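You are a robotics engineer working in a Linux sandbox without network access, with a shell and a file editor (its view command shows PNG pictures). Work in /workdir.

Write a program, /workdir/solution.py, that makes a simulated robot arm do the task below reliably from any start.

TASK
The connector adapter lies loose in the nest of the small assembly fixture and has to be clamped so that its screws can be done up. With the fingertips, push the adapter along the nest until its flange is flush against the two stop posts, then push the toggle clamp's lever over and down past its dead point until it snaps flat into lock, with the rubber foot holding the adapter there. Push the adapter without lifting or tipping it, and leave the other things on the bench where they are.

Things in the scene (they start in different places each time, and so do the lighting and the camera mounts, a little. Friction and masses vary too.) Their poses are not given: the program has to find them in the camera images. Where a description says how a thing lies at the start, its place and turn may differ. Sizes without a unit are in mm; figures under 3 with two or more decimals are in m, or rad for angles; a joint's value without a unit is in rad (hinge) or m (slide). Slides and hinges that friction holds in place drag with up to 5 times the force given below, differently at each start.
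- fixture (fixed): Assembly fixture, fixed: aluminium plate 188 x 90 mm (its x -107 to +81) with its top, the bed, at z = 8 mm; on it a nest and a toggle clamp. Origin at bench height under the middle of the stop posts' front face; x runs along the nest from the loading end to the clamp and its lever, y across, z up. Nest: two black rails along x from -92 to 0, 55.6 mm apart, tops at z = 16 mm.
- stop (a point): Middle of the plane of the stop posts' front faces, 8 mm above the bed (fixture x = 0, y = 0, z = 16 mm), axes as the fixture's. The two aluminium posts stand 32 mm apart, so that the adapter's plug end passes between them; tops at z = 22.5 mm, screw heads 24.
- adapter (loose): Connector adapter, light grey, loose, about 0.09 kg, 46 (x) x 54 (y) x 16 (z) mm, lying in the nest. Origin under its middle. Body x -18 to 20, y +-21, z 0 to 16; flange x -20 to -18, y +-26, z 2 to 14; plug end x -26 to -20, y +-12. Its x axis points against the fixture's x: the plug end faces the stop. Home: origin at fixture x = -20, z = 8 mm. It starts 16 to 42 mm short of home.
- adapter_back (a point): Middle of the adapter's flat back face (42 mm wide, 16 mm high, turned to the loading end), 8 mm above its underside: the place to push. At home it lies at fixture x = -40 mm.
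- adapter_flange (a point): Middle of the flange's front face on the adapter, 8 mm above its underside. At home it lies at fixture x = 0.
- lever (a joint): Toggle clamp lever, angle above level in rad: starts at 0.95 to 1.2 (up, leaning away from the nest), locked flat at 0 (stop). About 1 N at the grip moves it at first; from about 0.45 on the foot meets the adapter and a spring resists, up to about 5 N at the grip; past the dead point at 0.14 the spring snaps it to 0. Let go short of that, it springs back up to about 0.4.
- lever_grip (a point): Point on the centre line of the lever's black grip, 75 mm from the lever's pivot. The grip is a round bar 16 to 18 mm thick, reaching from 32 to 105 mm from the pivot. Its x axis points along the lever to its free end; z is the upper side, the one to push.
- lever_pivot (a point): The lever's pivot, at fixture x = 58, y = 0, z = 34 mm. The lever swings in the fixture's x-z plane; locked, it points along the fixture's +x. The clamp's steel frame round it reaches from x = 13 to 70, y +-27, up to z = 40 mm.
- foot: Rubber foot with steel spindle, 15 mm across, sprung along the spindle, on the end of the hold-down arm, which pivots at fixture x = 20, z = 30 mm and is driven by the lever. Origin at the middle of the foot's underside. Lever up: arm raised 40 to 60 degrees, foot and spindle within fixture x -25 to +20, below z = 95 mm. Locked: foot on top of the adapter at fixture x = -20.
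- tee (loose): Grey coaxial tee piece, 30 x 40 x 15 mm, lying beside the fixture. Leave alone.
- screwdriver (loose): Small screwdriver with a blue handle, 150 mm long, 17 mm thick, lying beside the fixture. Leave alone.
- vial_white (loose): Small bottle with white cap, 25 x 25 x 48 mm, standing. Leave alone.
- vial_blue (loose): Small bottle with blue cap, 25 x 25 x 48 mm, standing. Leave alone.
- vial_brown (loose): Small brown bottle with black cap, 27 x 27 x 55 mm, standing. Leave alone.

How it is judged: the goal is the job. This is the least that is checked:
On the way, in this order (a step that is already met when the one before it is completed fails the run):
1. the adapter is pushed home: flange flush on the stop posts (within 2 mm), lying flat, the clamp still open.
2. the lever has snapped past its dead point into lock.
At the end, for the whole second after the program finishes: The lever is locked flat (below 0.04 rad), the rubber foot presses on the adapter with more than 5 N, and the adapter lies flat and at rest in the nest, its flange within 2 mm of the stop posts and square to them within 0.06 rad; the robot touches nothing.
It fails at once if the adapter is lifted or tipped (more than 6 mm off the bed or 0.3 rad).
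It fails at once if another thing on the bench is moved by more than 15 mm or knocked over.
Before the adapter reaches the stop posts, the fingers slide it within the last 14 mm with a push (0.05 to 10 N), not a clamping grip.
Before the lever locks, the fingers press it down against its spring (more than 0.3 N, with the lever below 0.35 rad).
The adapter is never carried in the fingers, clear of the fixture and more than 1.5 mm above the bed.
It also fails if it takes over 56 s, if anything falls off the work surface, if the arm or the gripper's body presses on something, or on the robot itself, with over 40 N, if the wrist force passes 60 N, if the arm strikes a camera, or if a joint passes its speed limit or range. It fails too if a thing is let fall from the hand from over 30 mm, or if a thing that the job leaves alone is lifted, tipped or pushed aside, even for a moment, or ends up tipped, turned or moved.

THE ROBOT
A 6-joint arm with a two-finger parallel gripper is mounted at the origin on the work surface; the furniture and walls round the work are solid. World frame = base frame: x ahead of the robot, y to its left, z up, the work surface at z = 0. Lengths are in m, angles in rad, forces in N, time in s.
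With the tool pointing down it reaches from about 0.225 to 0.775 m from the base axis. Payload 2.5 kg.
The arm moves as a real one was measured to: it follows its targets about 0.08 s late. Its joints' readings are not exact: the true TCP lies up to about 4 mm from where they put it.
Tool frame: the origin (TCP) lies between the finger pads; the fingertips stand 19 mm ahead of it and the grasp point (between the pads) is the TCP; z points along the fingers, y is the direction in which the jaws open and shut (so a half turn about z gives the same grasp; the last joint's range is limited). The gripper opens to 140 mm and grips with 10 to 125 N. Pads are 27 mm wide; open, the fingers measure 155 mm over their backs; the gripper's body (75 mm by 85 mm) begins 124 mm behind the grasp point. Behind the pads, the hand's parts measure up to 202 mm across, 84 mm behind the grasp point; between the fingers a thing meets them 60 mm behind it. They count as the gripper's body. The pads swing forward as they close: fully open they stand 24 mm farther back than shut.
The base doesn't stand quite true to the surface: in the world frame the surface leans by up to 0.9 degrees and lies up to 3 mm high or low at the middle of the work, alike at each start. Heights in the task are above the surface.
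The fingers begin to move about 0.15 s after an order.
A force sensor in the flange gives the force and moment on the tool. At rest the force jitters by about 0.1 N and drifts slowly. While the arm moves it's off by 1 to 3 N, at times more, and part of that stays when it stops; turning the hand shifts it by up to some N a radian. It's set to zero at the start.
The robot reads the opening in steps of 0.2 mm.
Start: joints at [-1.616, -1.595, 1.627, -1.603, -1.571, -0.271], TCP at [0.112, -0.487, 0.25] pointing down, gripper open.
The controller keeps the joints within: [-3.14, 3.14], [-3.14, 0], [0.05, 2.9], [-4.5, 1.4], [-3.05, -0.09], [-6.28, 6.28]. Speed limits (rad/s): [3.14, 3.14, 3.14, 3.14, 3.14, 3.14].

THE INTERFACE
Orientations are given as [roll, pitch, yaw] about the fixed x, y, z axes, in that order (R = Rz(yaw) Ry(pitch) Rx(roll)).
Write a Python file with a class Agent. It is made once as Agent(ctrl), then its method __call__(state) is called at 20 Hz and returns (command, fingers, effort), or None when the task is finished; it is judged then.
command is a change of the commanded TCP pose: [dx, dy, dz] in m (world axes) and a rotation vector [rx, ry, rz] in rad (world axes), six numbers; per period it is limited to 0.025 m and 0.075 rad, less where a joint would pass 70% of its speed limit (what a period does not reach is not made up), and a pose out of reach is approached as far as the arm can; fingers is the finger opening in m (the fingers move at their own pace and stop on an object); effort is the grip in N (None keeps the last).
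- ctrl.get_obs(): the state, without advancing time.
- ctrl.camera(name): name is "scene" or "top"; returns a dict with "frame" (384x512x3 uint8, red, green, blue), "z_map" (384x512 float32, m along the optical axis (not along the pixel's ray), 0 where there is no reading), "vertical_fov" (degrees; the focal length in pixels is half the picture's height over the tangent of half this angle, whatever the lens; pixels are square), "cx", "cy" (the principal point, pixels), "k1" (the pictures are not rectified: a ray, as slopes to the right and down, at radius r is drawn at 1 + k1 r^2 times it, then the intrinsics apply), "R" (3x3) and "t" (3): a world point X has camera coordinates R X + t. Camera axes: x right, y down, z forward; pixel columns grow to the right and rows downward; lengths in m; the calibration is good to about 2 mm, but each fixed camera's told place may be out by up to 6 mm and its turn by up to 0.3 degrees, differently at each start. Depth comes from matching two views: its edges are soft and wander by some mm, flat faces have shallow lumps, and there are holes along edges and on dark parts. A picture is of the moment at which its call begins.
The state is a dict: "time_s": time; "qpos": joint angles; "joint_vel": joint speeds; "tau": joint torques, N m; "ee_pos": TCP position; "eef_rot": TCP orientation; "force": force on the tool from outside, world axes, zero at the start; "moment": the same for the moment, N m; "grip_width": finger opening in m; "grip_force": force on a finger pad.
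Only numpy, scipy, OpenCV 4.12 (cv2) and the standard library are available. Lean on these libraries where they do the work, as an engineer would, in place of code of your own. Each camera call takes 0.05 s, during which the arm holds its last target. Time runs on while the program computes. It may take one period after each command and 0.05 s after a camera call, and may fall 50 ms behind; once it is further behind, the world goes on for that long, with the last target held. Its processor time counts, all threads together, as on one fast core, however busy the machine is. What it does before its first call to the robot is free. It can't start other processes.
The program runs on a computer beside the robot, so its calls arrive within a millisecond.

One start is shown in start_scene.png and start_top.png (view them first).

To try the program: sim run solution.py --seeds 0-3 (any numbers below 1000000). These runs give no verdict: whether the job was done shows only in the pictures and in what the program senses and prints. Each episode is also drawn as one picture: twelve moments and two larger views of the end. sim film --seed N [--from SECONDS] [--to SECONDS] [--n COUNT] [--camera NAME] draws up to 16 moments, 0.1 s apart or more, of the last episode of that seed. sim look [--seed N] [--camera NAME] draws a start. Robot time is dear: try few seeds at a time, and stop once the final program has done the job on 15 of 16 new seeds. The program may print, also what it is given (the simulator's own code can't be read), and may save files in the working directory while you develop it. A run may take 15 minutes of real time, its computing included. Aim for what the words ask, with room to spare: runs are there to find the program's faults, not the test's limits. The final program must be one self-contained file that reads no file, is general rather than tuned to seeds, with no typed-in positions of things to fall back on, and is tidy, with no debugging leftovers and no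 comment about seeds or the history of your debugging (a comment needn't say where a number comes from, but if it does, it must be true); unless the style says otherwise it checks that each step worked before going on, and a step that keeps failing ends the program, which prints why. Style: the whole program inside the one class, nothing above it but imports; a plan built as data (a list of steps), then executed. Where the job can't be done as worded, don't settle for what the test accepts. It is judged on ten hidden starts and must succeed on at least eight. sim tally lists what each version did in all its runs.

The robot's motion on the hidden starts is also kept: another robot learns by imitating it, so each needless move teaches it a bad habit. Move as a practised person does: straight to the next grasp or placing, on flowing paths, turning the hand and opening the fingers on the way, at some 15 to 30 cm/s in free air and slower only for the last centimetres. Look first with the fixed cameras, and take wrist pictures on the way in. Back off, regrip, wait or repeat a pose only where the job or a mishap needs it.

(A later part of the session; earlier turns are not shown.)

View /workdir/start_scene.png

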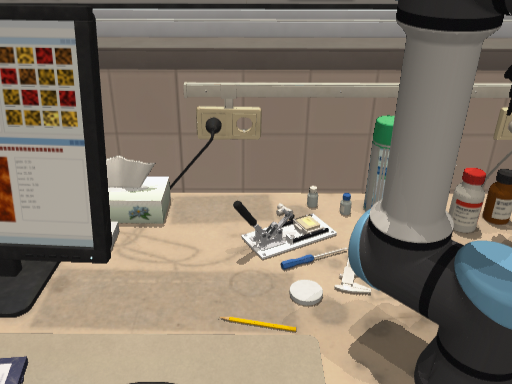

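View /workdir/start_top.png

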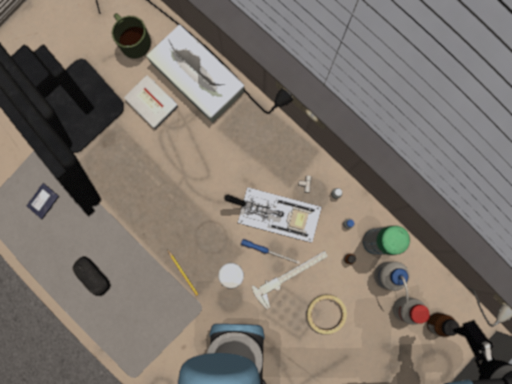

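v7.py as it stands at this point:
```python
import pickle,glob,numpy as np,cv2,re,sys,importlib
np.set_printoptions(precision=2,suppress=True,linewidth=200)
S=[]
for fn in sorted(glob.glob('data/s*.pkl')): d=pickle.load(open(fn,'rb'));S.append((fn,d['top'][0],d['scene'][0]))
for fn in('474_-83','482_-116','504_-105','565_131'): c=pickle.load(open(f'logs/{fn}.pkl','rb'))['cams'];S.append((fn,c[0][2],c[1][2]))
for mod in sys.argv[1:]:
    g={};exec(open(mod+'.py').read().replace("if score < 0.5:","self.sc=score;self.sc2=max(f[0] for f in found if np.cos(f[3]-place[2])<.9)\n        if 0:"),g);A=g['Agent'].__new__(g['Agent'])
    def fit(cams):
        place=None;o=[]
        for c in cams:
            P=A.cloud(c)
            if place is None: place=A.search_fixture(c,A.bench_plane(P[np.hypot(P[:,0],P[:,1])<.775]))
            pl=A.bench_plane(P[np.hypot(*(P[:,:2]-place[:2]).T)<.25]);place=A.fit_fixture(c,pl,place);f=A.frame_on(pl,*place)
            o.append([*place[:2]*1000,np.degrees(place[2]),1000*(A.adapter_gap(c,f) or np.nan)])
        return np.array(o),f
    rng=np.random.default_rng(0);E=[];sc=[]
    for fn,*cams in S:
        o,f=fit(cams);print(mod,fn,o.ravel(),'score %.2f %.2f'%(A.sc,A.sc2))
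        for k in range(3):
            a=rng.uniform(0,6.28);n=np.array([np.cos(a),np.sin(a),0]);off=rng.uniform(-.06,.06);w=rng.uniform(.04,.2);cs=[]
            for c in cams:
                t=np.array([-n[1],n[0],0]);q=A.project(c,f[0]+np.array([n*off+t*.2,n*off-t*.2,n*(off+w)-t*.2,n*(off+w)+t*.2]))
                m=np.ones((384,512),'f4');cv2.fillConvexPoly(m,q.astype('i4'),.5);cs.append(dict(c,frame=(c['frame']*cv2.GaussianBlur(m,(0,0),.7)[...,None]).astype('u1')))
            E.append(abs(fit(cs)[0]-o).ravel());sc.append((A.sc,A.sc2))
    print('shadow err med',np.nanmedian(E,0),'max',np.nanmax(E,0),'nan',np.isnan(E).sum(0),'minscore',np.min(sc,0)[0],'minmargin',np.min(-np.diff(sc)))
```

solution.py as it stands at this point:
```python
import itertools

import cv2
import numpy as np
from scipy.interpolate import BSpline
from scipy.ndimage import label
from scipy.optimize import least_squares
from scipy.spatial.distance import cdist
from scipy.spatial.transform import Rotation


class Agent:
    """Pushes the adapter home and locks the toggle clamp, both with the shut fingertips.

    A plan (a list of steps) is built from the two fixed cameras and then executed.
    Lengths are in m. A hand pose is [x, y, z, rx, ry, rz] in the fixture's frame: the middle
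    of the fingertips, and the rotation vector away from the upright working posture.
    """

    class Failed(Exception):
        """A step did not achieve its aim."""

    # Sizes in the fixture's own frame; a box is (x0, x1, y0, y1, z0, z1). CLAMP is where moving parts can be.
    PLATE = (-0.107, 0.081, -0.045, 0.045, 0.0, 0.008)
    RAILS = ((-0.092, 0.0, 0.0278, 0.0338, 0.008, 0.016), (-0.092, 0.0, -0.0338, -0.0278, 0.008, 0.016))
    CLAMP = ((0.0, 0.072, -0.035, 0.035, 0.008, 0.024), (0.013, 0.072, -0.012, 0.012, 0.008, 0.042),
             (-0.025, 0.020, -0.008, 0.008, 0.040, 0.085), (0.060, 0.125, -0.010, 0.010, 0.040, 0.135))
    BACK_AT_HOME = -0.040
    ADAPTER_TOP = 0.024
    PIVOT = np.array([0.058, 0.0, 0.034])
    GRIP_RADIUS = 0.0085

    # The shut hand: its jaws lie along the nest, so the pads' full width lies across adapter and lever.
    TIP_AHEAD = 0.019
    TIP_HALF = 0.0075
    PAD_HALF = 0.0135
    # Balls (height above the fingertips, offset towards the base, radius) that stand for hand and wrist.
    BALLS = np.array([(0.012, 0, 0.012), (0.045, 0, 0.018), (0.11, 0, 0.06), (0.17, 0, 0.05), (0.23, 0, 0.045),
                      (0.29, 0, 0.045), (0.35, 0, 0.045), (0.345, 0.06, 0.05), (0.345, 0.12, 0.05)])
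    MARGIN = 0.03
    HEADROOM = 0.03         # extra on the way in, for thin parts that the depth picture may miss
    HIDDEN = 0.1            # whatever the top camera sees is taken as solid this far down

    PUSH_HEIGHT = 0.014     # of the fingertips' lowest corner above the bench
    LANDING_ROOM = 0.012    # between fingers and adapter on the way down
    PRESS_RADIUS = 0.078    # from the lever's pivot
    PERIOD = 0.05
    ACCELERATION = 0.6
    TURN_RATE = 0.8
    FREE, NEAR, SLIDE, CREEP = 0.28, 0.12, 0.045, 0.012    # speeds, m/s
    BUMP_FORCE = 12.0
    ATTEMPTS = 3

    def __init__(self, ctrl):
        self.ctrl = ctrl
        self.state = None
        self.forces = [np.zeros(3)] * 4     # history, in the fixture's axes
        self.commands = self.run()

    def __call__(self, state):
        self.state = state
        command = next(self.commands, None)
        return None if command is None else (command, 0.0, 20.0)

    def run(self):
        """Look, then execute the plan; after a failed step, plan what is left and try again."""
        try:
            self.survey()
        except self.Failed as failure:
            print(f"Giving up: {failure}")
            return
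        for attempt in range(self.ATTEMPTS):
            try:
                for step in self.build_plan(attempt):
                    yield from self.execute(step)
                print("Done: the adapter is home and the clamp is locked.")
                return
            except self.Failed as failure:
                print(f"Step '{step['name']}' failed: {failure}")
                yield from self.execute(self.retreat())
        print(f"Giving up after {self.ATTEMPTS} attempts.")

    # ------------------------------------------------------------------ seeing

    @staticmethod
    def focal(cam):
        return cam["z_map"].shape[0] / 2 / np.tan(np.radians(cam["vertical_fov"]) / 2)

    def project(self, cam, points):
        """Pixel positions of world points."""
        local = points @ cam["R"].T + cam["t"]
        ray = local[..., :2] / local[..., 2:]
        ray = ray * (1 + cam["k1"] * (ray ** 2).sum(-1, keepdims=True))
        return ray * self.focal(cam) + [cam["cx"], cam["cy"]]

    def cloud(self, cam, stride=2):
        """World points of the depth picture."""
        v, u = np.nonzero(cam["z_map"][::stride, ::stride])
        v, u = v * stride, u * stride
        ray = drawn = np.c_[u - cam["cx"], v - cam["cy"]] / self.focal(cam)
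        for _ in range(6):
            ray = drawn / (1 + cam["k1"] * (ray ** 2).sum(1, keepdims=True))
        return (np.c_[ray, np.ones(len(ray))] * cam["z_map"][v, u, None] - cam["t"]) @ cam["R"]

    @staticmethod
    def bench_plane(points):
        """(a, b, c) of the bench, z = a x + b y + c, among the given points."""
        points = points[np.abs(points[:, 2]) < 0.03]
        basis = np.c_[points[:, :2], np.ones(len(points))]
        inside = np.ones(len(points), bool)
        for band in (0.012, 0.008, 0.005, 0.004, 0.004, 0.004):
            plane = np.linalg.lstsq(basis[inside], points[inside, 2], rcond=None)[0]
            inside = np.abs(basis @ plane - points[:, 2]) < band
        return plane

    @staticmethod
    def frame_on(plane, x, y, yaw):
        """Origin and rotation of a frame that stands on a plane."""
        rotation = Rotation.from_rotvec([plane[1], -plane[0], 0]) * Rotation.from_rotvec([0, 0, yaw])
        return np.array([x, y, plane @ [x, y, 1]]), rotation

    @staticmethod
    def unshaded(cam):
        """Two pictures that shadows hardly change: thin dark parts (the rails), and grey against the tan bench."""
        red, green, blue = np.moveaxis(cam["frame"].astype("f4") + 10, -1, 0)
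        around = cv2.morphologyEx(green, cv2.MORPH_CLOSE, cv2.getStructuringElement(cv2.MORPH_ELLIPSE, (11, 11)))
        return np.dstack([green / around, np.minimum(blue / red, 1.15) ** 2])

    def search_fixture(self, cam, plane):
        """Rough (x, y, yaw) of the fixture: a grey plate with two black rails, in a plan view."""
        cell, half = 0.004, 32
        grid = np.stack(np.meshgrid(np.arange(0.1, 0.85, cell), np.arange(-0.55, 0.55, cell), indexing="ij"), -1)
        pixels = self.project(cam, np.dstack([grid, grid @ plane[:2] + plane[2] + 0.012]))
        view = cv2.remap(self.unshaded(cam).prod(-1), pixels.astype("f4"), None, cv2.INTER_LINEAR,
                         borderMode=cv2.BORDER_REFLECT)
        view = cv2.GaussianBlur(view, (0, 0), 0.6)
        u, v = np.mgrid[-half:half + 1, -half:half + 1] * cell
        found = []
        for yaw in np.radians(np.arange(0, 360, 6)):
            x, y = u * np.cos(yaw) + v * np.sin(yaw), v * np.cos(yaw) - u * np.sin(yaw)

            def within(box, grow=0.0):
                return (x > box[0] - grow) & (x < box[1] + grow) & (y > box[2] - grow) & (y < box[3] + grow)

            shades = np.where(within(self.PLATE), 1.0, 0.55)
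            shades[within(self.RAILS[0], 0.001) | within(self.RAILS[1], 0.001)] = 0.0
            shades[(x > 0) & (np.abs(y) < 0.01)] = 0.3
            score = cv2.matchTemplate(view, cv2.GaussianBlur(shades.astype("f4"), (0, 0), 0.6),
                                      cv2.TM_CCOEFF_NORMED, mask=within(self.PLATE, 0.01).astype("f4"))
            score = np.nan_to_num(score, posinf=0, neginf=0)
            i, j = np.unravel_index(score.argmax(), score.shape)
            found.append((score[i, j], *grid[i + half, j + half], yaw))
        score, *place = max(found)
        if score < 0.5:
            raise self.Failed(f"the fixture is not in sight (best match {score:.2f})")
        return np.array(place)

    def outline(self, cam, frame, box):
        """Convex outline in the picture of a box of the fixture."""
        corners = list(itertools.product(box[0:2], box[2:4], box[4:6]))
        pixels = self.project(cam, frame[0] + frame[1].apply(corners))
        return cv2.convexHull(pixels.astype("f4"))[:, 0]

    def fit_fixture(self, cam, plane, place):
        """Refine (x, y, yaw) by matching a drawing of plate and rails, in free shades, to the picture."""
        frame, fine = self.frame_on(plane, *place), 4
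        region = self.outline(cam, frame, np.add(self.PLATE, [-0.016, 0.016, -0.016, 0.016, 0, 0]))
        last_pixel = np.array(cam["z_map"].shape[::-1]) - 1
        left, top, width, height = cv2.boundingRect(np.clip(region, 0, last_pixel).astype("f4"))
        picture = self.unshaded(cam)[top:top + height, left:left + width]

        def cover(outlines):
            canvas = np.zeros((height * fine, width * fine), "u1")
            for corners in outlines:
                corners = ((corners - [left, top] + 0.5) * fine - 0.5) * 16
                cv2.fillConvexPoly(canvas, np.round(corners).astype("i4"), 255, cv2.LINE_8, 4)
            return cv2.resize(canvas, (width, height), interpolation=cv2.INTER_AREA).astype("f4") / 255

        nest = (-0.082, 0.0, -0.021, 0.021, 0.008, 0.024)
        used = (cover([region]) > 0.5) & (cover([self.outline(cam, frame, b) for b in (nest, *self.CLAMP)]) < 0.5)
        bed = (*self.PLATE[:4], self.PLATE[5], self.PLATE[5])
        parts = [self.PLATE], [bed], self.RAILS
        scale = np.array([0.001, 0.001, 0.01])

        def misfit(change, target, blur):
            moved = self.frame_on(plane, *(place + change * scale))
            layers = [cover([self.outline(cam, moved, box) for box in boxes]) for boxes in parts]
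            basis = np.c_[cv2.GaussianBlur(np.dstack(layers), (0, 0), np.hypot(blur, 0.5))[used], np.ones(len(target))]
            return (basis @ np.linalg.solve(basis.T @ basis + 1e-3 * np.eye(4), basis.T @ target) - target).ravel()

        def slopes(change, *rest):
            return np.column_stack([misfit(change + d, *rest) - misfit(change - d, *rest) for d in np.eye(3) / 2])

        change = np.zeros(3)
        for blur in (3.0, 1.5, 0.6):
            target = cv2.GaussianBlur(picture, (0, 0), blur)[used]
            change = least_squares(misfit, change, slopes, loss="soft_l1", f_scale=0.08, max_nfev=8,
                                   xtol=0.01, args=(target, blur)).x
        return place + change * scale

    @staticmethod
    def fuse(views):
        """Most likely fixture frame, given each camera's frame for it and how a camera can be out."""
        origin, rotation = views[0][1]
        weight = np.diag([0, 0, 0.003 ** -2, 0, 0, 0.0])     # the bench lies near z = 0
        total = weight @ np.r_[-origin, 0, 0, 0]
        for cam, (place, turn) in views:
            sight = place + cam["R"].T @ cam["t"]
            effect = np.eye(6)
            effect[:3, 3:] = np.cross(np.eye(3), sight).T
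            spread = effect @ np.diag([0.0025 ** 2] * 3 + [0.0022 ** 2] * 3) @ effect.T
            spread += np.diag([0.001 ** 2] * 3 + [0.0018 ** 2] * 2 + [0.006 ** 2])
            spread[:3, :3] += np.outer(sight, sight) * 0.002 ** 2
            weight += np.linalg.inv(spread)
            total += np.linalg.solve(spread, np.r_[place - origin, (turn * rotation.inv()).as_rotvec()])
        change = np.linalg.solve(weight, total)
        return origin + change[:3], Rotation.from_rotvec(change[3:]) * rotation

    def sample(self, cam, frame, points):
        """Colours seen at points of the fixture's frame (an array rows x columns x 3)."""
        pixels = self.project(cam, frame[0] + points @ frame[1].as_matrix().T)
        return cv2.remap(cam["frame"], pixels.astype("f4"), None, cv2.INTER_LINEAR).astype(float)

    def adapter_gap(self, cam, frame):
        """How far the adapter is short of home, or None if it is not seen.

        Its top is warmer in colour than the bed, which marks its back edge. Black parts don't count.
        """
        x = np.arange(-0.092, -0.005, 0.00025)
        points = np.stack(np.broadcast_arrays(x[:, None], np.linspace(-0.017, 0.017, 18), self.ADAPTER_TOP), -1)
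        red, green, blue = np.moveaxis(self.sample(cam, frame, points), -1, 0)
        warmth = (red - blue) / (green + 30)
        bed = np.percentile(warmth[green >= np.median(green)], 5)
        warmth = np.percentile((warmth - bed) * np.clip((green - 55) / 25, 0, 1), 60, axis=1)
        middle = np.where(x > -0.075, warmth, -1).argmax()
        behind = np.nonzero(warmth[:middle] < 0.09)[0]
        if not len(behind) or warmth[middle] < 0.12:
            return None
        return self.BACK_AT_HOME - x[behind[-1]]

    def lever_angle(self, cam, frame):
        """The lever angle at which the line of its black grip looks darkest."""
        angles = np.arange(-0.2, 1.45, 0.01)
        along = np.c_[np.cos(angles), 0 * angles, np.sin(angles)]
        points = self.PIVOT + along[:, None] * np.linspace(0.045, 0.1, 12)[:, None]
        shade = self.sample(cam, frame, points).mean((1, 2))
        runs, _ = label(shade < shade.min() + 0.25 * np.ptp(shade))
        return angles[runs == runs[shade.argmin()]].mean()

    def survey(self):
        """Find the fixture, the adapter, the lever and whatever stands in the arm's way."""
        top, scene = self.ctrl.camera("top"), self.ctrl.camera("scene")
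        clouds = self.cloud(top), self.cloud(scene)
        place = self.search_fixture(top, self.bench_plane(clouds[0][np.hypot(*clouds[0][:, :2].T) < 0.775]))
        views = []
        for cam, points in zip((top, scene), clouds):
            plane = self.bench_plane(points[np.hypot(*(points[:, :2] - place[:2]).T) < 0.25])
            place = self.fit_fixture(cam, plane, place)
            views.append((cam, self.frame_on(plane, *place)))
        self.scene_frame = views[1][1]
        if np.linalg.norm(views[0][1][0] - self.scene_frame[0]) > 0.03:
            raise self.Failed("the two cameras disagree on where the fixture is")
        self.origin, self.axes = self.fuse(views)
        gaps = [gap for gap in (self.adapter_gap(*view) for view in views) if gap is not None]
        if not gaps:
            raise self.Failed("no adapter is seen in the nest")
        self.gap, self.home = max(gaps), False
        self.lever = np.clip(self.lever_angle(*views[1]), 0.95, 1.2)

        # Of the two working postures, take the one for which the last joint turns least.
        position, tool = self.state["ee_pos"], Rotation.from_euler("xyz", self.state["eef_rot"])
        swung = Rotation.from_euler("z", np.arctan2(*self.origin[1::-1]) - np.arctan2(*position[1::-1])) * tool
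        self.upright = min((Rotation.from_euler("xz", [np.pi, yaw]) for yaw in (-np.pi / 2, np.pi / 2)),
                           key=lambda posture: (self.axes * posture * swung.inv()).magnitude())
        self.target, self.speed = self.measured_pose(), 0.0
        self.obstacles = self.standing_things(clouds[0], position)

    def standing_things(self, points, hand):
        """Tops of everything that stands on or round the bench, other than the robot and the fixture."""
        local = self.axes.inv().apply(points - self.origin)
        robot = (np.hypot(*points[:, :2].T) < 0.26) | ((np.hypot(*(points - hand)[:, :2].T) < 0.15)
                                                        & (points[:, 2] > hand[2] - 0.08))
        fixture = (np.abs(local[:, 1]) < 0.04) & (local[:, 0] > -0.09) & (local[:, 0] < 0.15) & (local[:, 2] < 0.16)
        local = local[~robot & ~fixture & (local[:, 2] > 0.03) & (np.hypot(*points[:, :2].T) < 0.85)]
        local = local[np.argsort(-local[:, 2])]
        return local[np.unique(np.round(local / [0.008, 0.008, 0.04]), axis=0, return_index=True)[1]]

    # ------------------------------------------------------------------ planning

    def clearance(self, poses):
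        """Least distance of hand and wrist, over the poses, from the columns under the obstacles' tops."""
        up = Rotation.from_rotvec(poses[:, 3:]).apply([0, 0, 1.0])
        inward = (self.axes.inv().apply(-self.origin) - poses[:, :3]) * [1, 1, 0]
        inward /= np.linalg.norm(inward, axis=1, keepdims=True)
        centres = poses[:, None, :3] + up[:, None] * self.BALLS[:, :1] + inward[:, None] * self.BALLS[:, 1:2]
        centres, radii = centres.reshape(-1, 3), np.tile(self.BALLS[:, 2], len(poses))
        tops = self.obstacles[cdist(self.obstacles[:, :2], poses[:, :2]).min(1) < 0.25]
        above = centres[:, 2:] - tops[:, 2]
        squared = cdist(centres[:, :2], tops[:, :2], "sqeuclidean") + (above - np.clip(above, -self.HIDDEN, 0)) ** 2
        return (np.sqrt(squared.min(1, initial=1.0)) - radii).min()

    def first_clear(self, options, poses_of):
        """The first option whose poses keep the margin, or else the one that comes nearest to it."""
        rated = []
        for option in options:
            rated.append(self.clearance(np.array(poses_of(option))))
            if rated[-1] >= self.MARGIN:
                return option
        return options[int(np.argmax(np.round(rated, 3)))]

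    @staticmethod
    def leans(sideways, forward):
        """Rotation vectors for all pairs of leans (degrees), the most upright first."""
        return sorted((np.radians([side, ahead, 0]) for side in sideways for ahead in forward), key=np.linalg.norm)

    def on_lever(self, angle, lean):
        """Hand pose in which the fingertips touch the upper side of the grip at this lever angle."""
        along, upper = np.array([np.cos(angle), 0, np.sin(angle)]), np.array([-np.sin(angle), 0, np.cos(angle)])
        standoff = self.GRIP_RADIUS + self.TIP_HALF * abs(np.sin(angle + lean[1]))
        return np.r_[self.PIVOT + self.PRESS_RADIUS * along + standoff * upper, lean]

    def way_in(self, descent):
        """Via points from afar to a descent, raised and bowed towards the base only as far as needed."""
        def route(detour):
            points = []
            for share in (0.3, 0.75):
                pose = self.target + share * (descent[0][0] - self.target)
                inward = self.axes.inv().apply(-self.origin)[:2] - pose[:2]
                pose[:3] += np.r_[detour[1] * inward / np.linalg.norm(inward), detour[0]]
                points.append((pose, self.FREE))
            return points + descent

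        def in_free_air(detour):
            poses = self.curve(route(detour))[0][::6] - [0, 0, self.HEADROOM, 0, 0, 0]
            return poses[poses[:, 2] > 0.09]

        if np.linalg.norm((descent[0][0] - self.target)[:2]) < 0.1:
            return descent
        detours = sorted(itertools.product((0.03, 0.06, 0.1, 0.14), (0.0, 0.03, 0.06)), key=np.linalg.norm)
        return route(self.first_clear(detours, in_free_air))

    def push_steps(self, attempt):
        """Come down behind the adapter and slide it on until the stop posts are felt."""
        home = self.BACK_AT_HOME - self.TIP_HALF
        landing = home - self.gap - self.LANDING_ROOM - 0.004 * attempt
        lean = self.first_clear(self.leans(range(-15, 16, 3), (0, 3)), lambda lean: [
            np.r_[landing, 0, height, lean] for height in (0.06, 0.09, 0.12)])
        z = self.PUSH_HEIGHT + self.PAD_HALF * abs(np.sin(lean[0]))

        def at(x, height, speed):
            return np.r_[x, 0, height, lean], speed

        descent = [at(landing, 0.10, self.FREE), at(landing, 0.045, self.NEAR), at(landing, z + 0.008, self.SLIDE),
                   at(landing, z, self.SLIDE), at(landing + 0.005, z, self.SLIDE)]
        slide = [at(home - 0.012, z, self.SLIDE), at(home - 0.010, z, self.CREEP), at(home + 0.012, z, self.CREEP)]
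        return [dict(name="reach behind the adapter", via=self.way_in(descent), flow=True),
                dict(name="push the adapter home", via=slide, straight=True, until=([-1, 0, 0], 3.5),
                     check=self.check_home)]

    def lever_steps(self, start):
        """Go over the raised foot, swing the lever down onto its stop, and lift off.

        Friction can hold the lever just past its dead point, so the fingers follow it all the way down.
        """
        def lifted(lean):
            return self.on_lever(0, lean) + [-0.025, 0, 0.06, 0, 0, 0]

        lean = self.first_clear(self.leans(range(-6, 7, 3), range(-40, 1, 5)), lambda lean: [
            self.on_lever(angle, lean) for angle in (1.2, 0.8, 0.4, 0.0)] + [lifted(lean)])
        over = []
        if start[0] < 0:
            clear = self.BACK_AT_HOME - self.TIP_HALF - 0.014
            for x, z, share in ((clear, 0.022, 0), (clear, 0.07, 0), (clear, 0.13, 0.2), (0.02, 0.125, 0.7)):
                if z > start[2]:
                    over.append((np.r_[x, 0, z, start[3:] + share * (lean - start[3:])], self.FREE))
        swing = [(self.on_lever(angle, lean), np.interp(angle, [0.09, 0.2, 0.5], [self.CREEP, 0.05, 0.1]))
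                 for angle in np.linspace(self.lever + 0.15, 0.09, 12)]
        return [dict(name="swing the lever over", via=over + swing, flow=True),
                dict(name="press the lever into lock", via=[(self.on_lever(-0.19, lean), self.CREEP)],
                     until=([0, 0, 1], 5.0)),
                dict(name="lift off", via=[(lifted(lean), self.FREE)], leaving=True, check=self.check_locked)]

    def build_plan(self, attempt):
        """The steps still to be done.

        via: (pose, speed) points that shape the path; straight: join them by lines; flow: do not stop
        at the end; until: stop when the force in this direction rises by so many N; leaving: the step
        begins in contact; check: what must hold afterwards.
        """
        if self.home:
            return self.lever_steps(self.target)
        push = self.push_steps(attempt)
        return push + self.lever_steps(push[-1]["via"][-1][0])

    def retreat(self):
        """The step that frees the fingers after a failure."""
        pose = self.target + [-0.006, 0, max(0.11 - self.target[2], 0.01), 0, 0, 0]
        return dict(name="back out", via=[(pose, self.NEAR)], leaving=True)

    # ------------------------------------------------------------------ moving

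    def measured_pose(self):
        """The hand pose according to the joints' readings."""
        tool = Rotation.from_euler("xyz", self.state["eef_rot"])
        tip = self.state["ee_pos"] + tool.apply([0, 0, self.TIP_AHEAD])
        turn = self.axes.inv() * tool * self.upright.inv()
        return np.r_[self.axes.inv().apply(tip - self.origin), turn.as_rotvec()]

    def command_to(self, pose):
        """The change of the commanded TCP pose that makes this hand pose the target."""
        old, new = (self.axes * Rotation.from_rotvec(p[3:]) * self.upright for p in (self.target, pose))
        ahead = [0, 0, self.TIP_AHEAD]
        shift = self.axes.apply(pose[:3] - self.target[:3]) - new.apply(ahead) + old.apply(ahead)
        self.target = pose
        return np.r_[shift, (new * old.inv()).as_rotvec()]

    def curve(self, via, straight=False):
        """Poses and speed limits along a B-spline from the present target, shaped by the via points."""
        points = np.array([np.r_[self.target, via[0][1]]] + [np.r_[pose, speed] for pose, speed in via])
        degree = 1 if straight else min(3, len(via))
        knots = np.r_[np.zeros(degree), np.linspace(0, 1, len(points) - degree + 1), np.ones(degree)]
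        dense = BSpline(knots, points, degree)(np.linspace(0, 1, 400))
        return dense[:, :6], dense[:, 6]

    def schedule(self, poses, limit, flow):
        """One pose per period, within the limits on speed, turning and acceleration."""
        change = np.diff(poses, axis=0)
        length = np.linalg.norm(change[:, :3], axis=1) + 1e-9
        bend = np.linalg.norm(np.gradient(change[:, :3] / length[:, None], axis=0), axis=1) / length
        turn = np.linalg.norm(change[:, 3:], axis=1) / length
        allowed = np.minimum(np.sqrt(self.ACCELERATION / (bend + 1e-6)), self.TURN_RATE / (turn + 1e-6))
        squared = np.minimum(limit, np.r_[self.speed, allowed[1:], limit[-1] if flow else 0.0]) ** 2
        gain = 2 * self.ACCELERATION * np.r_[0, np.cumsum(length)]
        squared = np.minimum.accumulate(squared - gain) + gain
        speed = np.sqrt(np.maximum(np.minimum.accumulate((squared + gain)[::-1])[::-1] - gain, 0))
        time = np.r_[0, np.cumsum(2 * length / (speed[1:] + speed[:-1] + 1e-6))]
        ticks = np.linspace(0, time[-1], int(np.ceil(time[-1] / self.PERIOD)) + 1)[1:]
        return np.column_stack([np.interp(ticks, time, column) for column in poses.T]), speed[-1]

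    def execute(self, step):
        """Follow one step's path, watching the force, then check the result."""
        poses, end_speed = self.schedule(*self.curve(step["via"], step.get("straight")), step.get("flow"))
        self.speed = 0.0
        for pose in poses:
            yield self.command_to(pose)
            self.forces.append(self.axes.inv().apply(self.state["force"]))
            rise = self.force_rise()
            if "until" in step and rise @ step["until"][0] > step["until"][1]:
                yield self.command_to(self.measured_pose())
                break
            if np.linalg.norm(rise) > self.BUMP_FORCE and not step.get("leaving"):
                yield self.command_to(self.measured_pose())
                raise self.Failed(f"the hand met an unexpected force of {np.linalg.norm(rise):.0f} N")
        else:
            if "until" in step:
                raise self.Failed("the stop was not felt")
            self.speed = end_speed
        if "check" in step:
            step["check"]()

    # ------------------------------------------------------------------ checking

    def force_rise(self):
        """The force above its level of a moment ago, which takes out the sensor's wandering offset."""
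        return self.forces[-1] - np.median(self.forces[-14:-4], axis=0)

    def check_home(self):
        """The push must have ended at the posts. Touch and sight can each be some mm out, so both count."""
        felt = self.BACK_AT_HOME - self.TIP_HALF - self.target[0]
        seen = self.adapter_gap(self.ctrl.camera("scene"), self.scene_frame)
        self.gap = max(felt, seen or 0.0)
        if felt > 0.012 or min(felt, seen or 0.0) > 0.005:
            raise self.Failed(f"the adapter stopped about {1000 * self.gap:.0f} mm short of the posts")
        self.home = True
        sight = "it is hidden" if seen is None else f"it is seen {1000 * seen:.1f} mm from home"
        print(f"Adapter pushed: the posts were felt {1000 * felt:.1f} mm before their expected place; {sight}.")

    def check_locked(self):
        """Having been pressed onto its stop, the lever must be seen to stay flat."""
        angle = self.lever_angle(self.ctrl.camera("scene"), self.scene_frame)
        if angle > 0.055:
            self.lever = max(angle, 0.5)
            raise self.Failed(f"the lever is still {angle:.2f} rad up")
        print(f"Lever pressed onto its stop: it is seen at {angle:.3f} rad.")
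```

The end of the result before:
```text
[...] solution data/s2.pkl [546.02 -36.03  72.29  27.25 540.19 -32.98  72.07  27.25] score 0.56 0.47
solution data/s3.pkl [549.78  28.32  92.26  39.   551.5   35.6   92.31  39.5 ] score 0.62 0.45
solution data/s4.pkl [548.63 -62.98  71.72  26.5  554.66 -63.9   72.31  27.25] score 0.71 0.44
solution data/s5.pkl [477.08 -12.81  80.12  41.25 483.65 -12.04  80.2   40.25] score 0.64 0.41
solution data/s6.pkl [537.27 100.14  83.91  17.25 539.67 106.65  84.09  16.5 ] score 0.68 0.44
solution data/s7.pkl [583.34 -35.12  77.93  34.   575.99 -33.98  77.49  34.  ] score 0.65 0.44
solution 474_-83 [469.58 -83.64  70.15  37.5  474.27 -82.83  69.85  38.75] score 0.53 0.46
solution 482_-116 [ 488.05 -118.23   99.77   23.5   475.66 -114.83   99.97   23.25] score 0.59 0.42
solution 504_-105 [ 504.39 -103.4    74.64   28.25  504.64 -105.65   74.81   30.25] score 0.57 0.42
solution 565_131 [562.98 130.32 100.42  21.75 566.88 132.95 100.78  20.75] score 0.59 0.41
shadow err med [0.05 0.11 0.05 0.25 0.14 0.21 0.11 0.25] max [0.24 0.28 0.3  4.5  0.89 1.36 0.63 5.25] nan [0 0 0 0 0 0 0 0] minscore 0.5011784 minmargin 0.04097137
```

```bash
cd /workdir; python3 - <<'E'
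s=open('solution.py').read()
def R(a,b):
    global s
    assert a in s,a
    s=s.replace(a,b)
R('''        view = cv2.remap(self.unshaded(cam).prod(-1), pixels.astype("f4"), None, cv2.INTER_LINEAR,
                         borderMode=cv2.BORDER_REFLECT)
        view = cv2.GaussianBlur(view, (0, 0), 0.6)
''','''        depth = cv2.medianBlur(cam["z_map"], 5)
        shade, depth = (cv2.remap(picture, pixels.astype("f4"), None, cv2.INTER_LINEAR, borderMode=cv2.BORDER_REFLECT)
                        for picture in (self.unshaded(cam).prod(-1), depth))
        raised = np.clip((bench @ cam["R"][2] + cam["t"][2] - depth) / self.PLATE[5] + 1.5, 0, 1)
        view = cv2.GaussianBlur((shade + 0.3 * raised).astype("f4"), (0, 0), 0.6)
'''.replace("+ 1.5, 0, 1","+ 1, 0, 1"))
R('''        pixels = self.project(cam, np.dstack([grid, grid @ plane[:2] + plane[2] + 0.012]))
''','''        bench = np.dstack([grid, grid @ plane[:2] + plane[2] + self.PLATE[5]])
        pixels = self.project(cam, bench)
''')
s=s.replace("bench = np.dstack","level = np.dstack").replace("self.project(cam, bench)","self.project(cam, level)").replace("(bench @ cam","(level @ cam")
R('''            shades = np.where(within(self.PLATE), 1.0, 0.55)
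            shades[within(self.RAILS[0], 0.001) | within(self.RAILS[1], 0.001)] = 0.0
            shades[(x > 0) & (np.abs(y) < 0.01)] = 0.3
''','''            shades = np.where(within(self.PLATE), 1.25, 0.6)
            shades[within(self.RAILS[0], 0.001) | within(self.RAILS[1], 0.001)] = 0.6
            shades[(x > -0.01) & (np.abs(y) < 0.012)] = 0.9
            mask = within(self.PLATE, 0.012) & ~within(self.NEST)
''')
R('mask=within(self.PLATE, 0.01).astype("f4"))','mask=mask.astype("f4"))')
R('''        nest = (-0.082, 0.0, -0.021, 0.021, 0.008, 0.024)
        used = (cover([region]) > 0.5) & (cover([self.outline(cam, frame, b) for b in (nest, *self.CLAMP)]) < 0.5)
''','''        unknown = cover([self.outline(cam, frame, box) for box in (self.NEST, *self.CLAMP)])
        used = (cover([region]) > 0.5) & (unknown < 0.5)
''')
R('''    CLAMP = ((''','''    NEST = (-0.082, 0.0, -0.021, 0.021, 0.008, 0.024)
    CLAMP = ((''')
R("    # Sizes in the fixture's own frame; a box is (x0, x1, y0, y1, z0, z1). CLAMP is where moving parts can be.","    # Sizes in the fixture's own frame; a box is (x0, x1, y0, y1, z0, z1).\n    # NEST and CLAMP hold the moving parts and are left out when pictures are matched.")
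R("a grey plate with two black rails","a raised grey plate with two black rails")
open('solution.py','w').write(s)
t=open('v7.py').read()
t=t.replace("E.append(abs(fit(cs)[0]-o).ravel())","o2=fit(cs)[0];G.append(np.nanmax(o2[:,3])-o[:,3].max());E.append(abs(o2-o).ravel())").replace("E=[];","E=[];G=[];")+"    print('gap err',np.sort(G))\n"
open('v7.py','w').write(t)
E
python3 v7.py solution; awk 'length>120' solution.py
```

```text
solution data/s0.pkl [545.6  -62.57  69.04  20.25 537.64 -66.76  69.27  21.25] score 0.85 0.59
solution data/s1.pkl [528.67  38.59 106.74  33.5  536.74  31.69 107.    36.  ] score 0.91 0.66
solution data/s111.pkl [467.83 -35.42  95.29  23.   464.04 -30.13  95.35  23.  ] score 0.89 0.65
solution data/s2.pkl [546.02 -36.03  72.29  27.25 540.19 -32.98  72.07  27.25] score 0.88 0.59
solution data/s3.pkl [549.78  28.32  92.26  39.   551.5   35.6   92.31  39.5 ] score 0.87 0.58
solution data/s4.pkl [548.63 -62.98  71.72  26.5  554.66 -63.9   72.31  27.25] score 0.91 0.65
solution data/s5.pkl [477.08 -12.81  80.12  41.25 483.65 -12.04  80.2   40.25] score 0.85 0.65
solution data/s6.pkl [537.27 100.14  83.91  17.25 539.67 106.65  84.09  16.5 ] score 0.89 0.65
solution data/s7.pkl [583.34 -35.12  77.93  34.   575.99 -33.98  77.49  34.  ] score 0.90 0.59
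solution 474_-83 [469.86 -83.36  69.98  38.   474.23 -82.72  69.98  39.  ] score 0.83 0.59
solution 482_-116 [ 488.05 -118.23   99.77   23.5   475.66 -114.83   99.97   23.25] score 0.89 0.60
solution 504_-105 [ 504.39 -103.4    74.64   28.25  504.64 -105.65   74.81   30.25] score 0.86 0.60
solution 565_131 [562.98 130.32 100.42  21.75 566.88 132.95 100.78  20.75] score 0.88 0.66
shadow err med [0.05 0.09 0.05 0.25 0.17 0.19 0.13 0.25] max [0.27 0.39 0.33 5.   1.29 1.36 1.19 5.5 ] nan [0 0 0 0 0 0 0 0] minscore 0.7990594 minmargin 0.1715836
gap err [-5.5  -1.5  -1.25 -1.25 -1.   -0.75 -0.75 -0.75 -0.75 -0.25 -0.25 -0.25 -0.25 -0.25 -0.25  0.    0.    0.    0.    0.    0.    0.    0.    0.    0.    0.    0.    0.    0.    0.    0.    0.    0.
  0.    0.    0.25  0.25  1.    1.5 ]
```

```bash
cd /workdir; python3 - <<'E'
s=open('solution.py').read()
def R(a,b):
    global s
    assert a in s,a
    s=s.replace(a,b)
R("def adapter_gap(self, cam, frame):","def adapter_gap(self, cam, frame, black=30):")
R("Its top is warmer in colour than the bed, which marks its back edge. Black parts don't count.","Its top is warmer in colour than the bed, which marks its back edge.\n        Pixels darker than black (rails, fingers) don't count.")
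R("(green - 55) / 25","(green - black) / 25")
R('''self.adapter_gap(self.ctrl.camera("scene"), self.scene_frame)''','''self.adapter_gap(self.ctrl.camera("scene"), self.scene_frame, black=55)''')
open('solution.py','w').write(s)
E
python3 v7.py solution | cut -c1-190; sed -i 's/if score < 0.5:/if score < 0.68:/' solution.py
sim run solution.py --seeds 200-203 | grep -v drawn;  sim run solution.py --seeds 204-207 | grep -v drawn
```

```text
solution data/s0.pkl [545.6  -62.57  69.04  20.25 537.64 -66.76  69.27  21.25] score 0.85 0.59
solution data/s1.pkl [528.67  38.59 106.74  33.5  536.74  31.69 107.    36.  ] score 0.91 0.66
solution data/s111.pkl [467.83 -35.42  95.29  23.   464.04 -30.13  95.35  23.  ] score 0.89 0.65
solution data/s2.pkl [546.02 -36.03  72.29  27.25 540.19 -32.98  72.07  27.25] score 0.88 0.59
solution data/s3.pkl [549.78  28.32  92.26  39.   551.5   35.6   92.31  39.5 ] score 0.87 0.58
solution data/s4.pkl [548.63 -62.98  71.72  26.5  554.66 -63.9   72.31  27.25] score 0.91 0.65
solution data/s5.pkl [477.08 -12.81  80.12  41.25 483.65 -12.04  80.2   40.25] score 0.85 0.65
solution data/s6.pkl [537.27 100.14  83.91  17.25 539.67 106.65  84.09  16.5 ] score 0.89 0.65
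solution data/s7.pkl [583.34 -35.12  77.93  34.   575.99 -33.98  77.49  34.  ] score 0.90 0.59
solution 474_-83 [469.86 -83.36  69.98  38.   474.23 -82.72  69.98  39.  ] score 0.83 0.59
solution 482_-116 [ 488.05 -118.23   99.77   23.5   475.66 -114.83   99.97   23.25] score 0.89 0.60
solution 504_-105 [ 504.39 -103.4    74.64   28.25  504.64 -105.65   74.81   30.25] score 0.86 0.60
solution 565_131 [562.98 130.32 100.42  21.75 566.88 132.95 100.78  20.75] score 0.88 0.66
shadow err med [0.05 0.09 0.05 0.25 0.17 0.19 0.13 0.25] max [0.27 0.39 0.33 1.   1.29 1.36 1.19 1.5 ] nan [0 0 0 0 0 0 0 0] minscore 0.7990594 minmargin 0.1715836
gap err [-0.75 -0.75 -0.75 -0.75 -0.75 -0.5  -0.5  -0.25 -0.25 -0.25 -0.25 -0.25 -0.25 -0.25 -0.25  0.    0.    0.    0.    0.    0.    0.    0.    0.    0.    0.    0.    0.    0.    0.    
  0.    0.25  0.25  0.25  1.    1.5 ]
seed 200: ran (11.54 s, 0.54 s of it while the program computed)
  peaks (forces smoothed over 0.04 s; joint_speed as a share of its limit): {'wrist_N': 9.52, 'joint_speed': 0.24}
  printed:
    Adapter pushed: the posts were felt 2.4 mm before their expected place; it is seen 0.7 mm from home.
    Lever pressed onto its stop: it is seen at 0.010 rad.
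    Done: the adapter is home and the clamp is locked.
seed 201: ran (10.97 s, 0.52 s of it while the program computed)
  peaks (forces smoothed over 0.04 s; joint_speed as a share of its limit): {'wrist_N': 11.58, 'joint_speed': 0.23}
  printed:
    Adapter pushed: the posts were felt 3.4 mm before their expected place; it is seen 0.5 mm from home.
    Lever pressed onto its stop: it is seen at 0.010 rad.
    Done: the adapter is home and the clamp is locked.
seed 202: ran (11.22 s, 0.57 s of it while the program computed)
  peaks (forces smoothed over 0.04 s; joint_speed as a share of its limit): {'wrist_N': 11.12, 'joint_speed': 0.27}
  printed:
    Adapter pushed: the posts were felt 0.9 mm before their expected place; it is seen 0.5 mm from home.
    Lever pressed onto its stop: it is seen at 0.005 rad.
    Done: the adapter is home and the clamp is locked.
seed 203: ran (17.72 s, 0.57 s of it while the program computed)
  peaks (forces smoothed over 0.04 s; joint_speed as a share of its limit): {'wrist_N': 7.81, 'joint_speed': 0.26}
  printed:
    Adapter pushed: the posts were felt 5.8 mm before their expected place; it is seen 1.2 mm from home.
    Step 'lift off' failed: the lever is still 0.07 rad up
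    Step 'lift off' failed: the lever is still 0.07 rad up
    Step 'lift off' failed: the lever is still 0.07 rad up
    Giving up after 3 attempts.
4 run
seed 204: ran (11.77 s, 0.52 s of it while the program computed)
  peaks (forces smoothed over 0.04 s; joint_speed as a share of its limit): {'wrist_N': 9.67, 'joint_speed': 0.23}
  printed:
    Adapter pushed: the posts were felt 0.9 mm before their expected place; it is seen 1.5 mm from home.
    Lever pressed onto its stop: it is seen at 0.020 rad.
    Done: the adapter is home and the clamp is locked.
seed 205: ran (11.54 s, 0.54 s of it while the program computed)
  peaks (forces smoothed over 0.04 s; joint_speed as a share of its limit): {'wrist_N': 12.01, 'joint_speed': 0.24}
  printed:
    Adapter pushed: the posts were felt 4.1 mm before their expected place; it is seen -0.3 mm from home.
    Lever pressed onto its stop: it is seen at -0.010 rad.
    Done: the adapter is home and the clamp is locked.
seed 206: ran (10.76 s, 0.56 s of it while the program computed)
  peaks (forces smoothed over 0.04 s; joint_speed as a share of its limit): {'wrist_N': 10.88, 'joint_speed': 0.25}
  printed:
    Adapter pushed: the posts were felt 0.5 mm before their expected place; it is seen 3.0 mm from home.
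    Lever pressed onto its stop: it is seen at 0.020 rad.
    Done: the adapter is home and the clamp is locked.
seed 207: ran (11.47 s, 0.53 s of it while the program computed)
  peaks (forces smoothed over 0.04 s; joint_speed as a share of its limit): {'wrist_N': 10.67, 'joint_speed': 0.22}
  printed:
    Adapter pushed: the posts were felt -3.3 mm before their expected place; it is seen 3.5 mm from home.
    Lever pressed onto its stop: it is seen at 0.040 rad.
    Done: the adapter is home and the clamp is locked.
4 run
```

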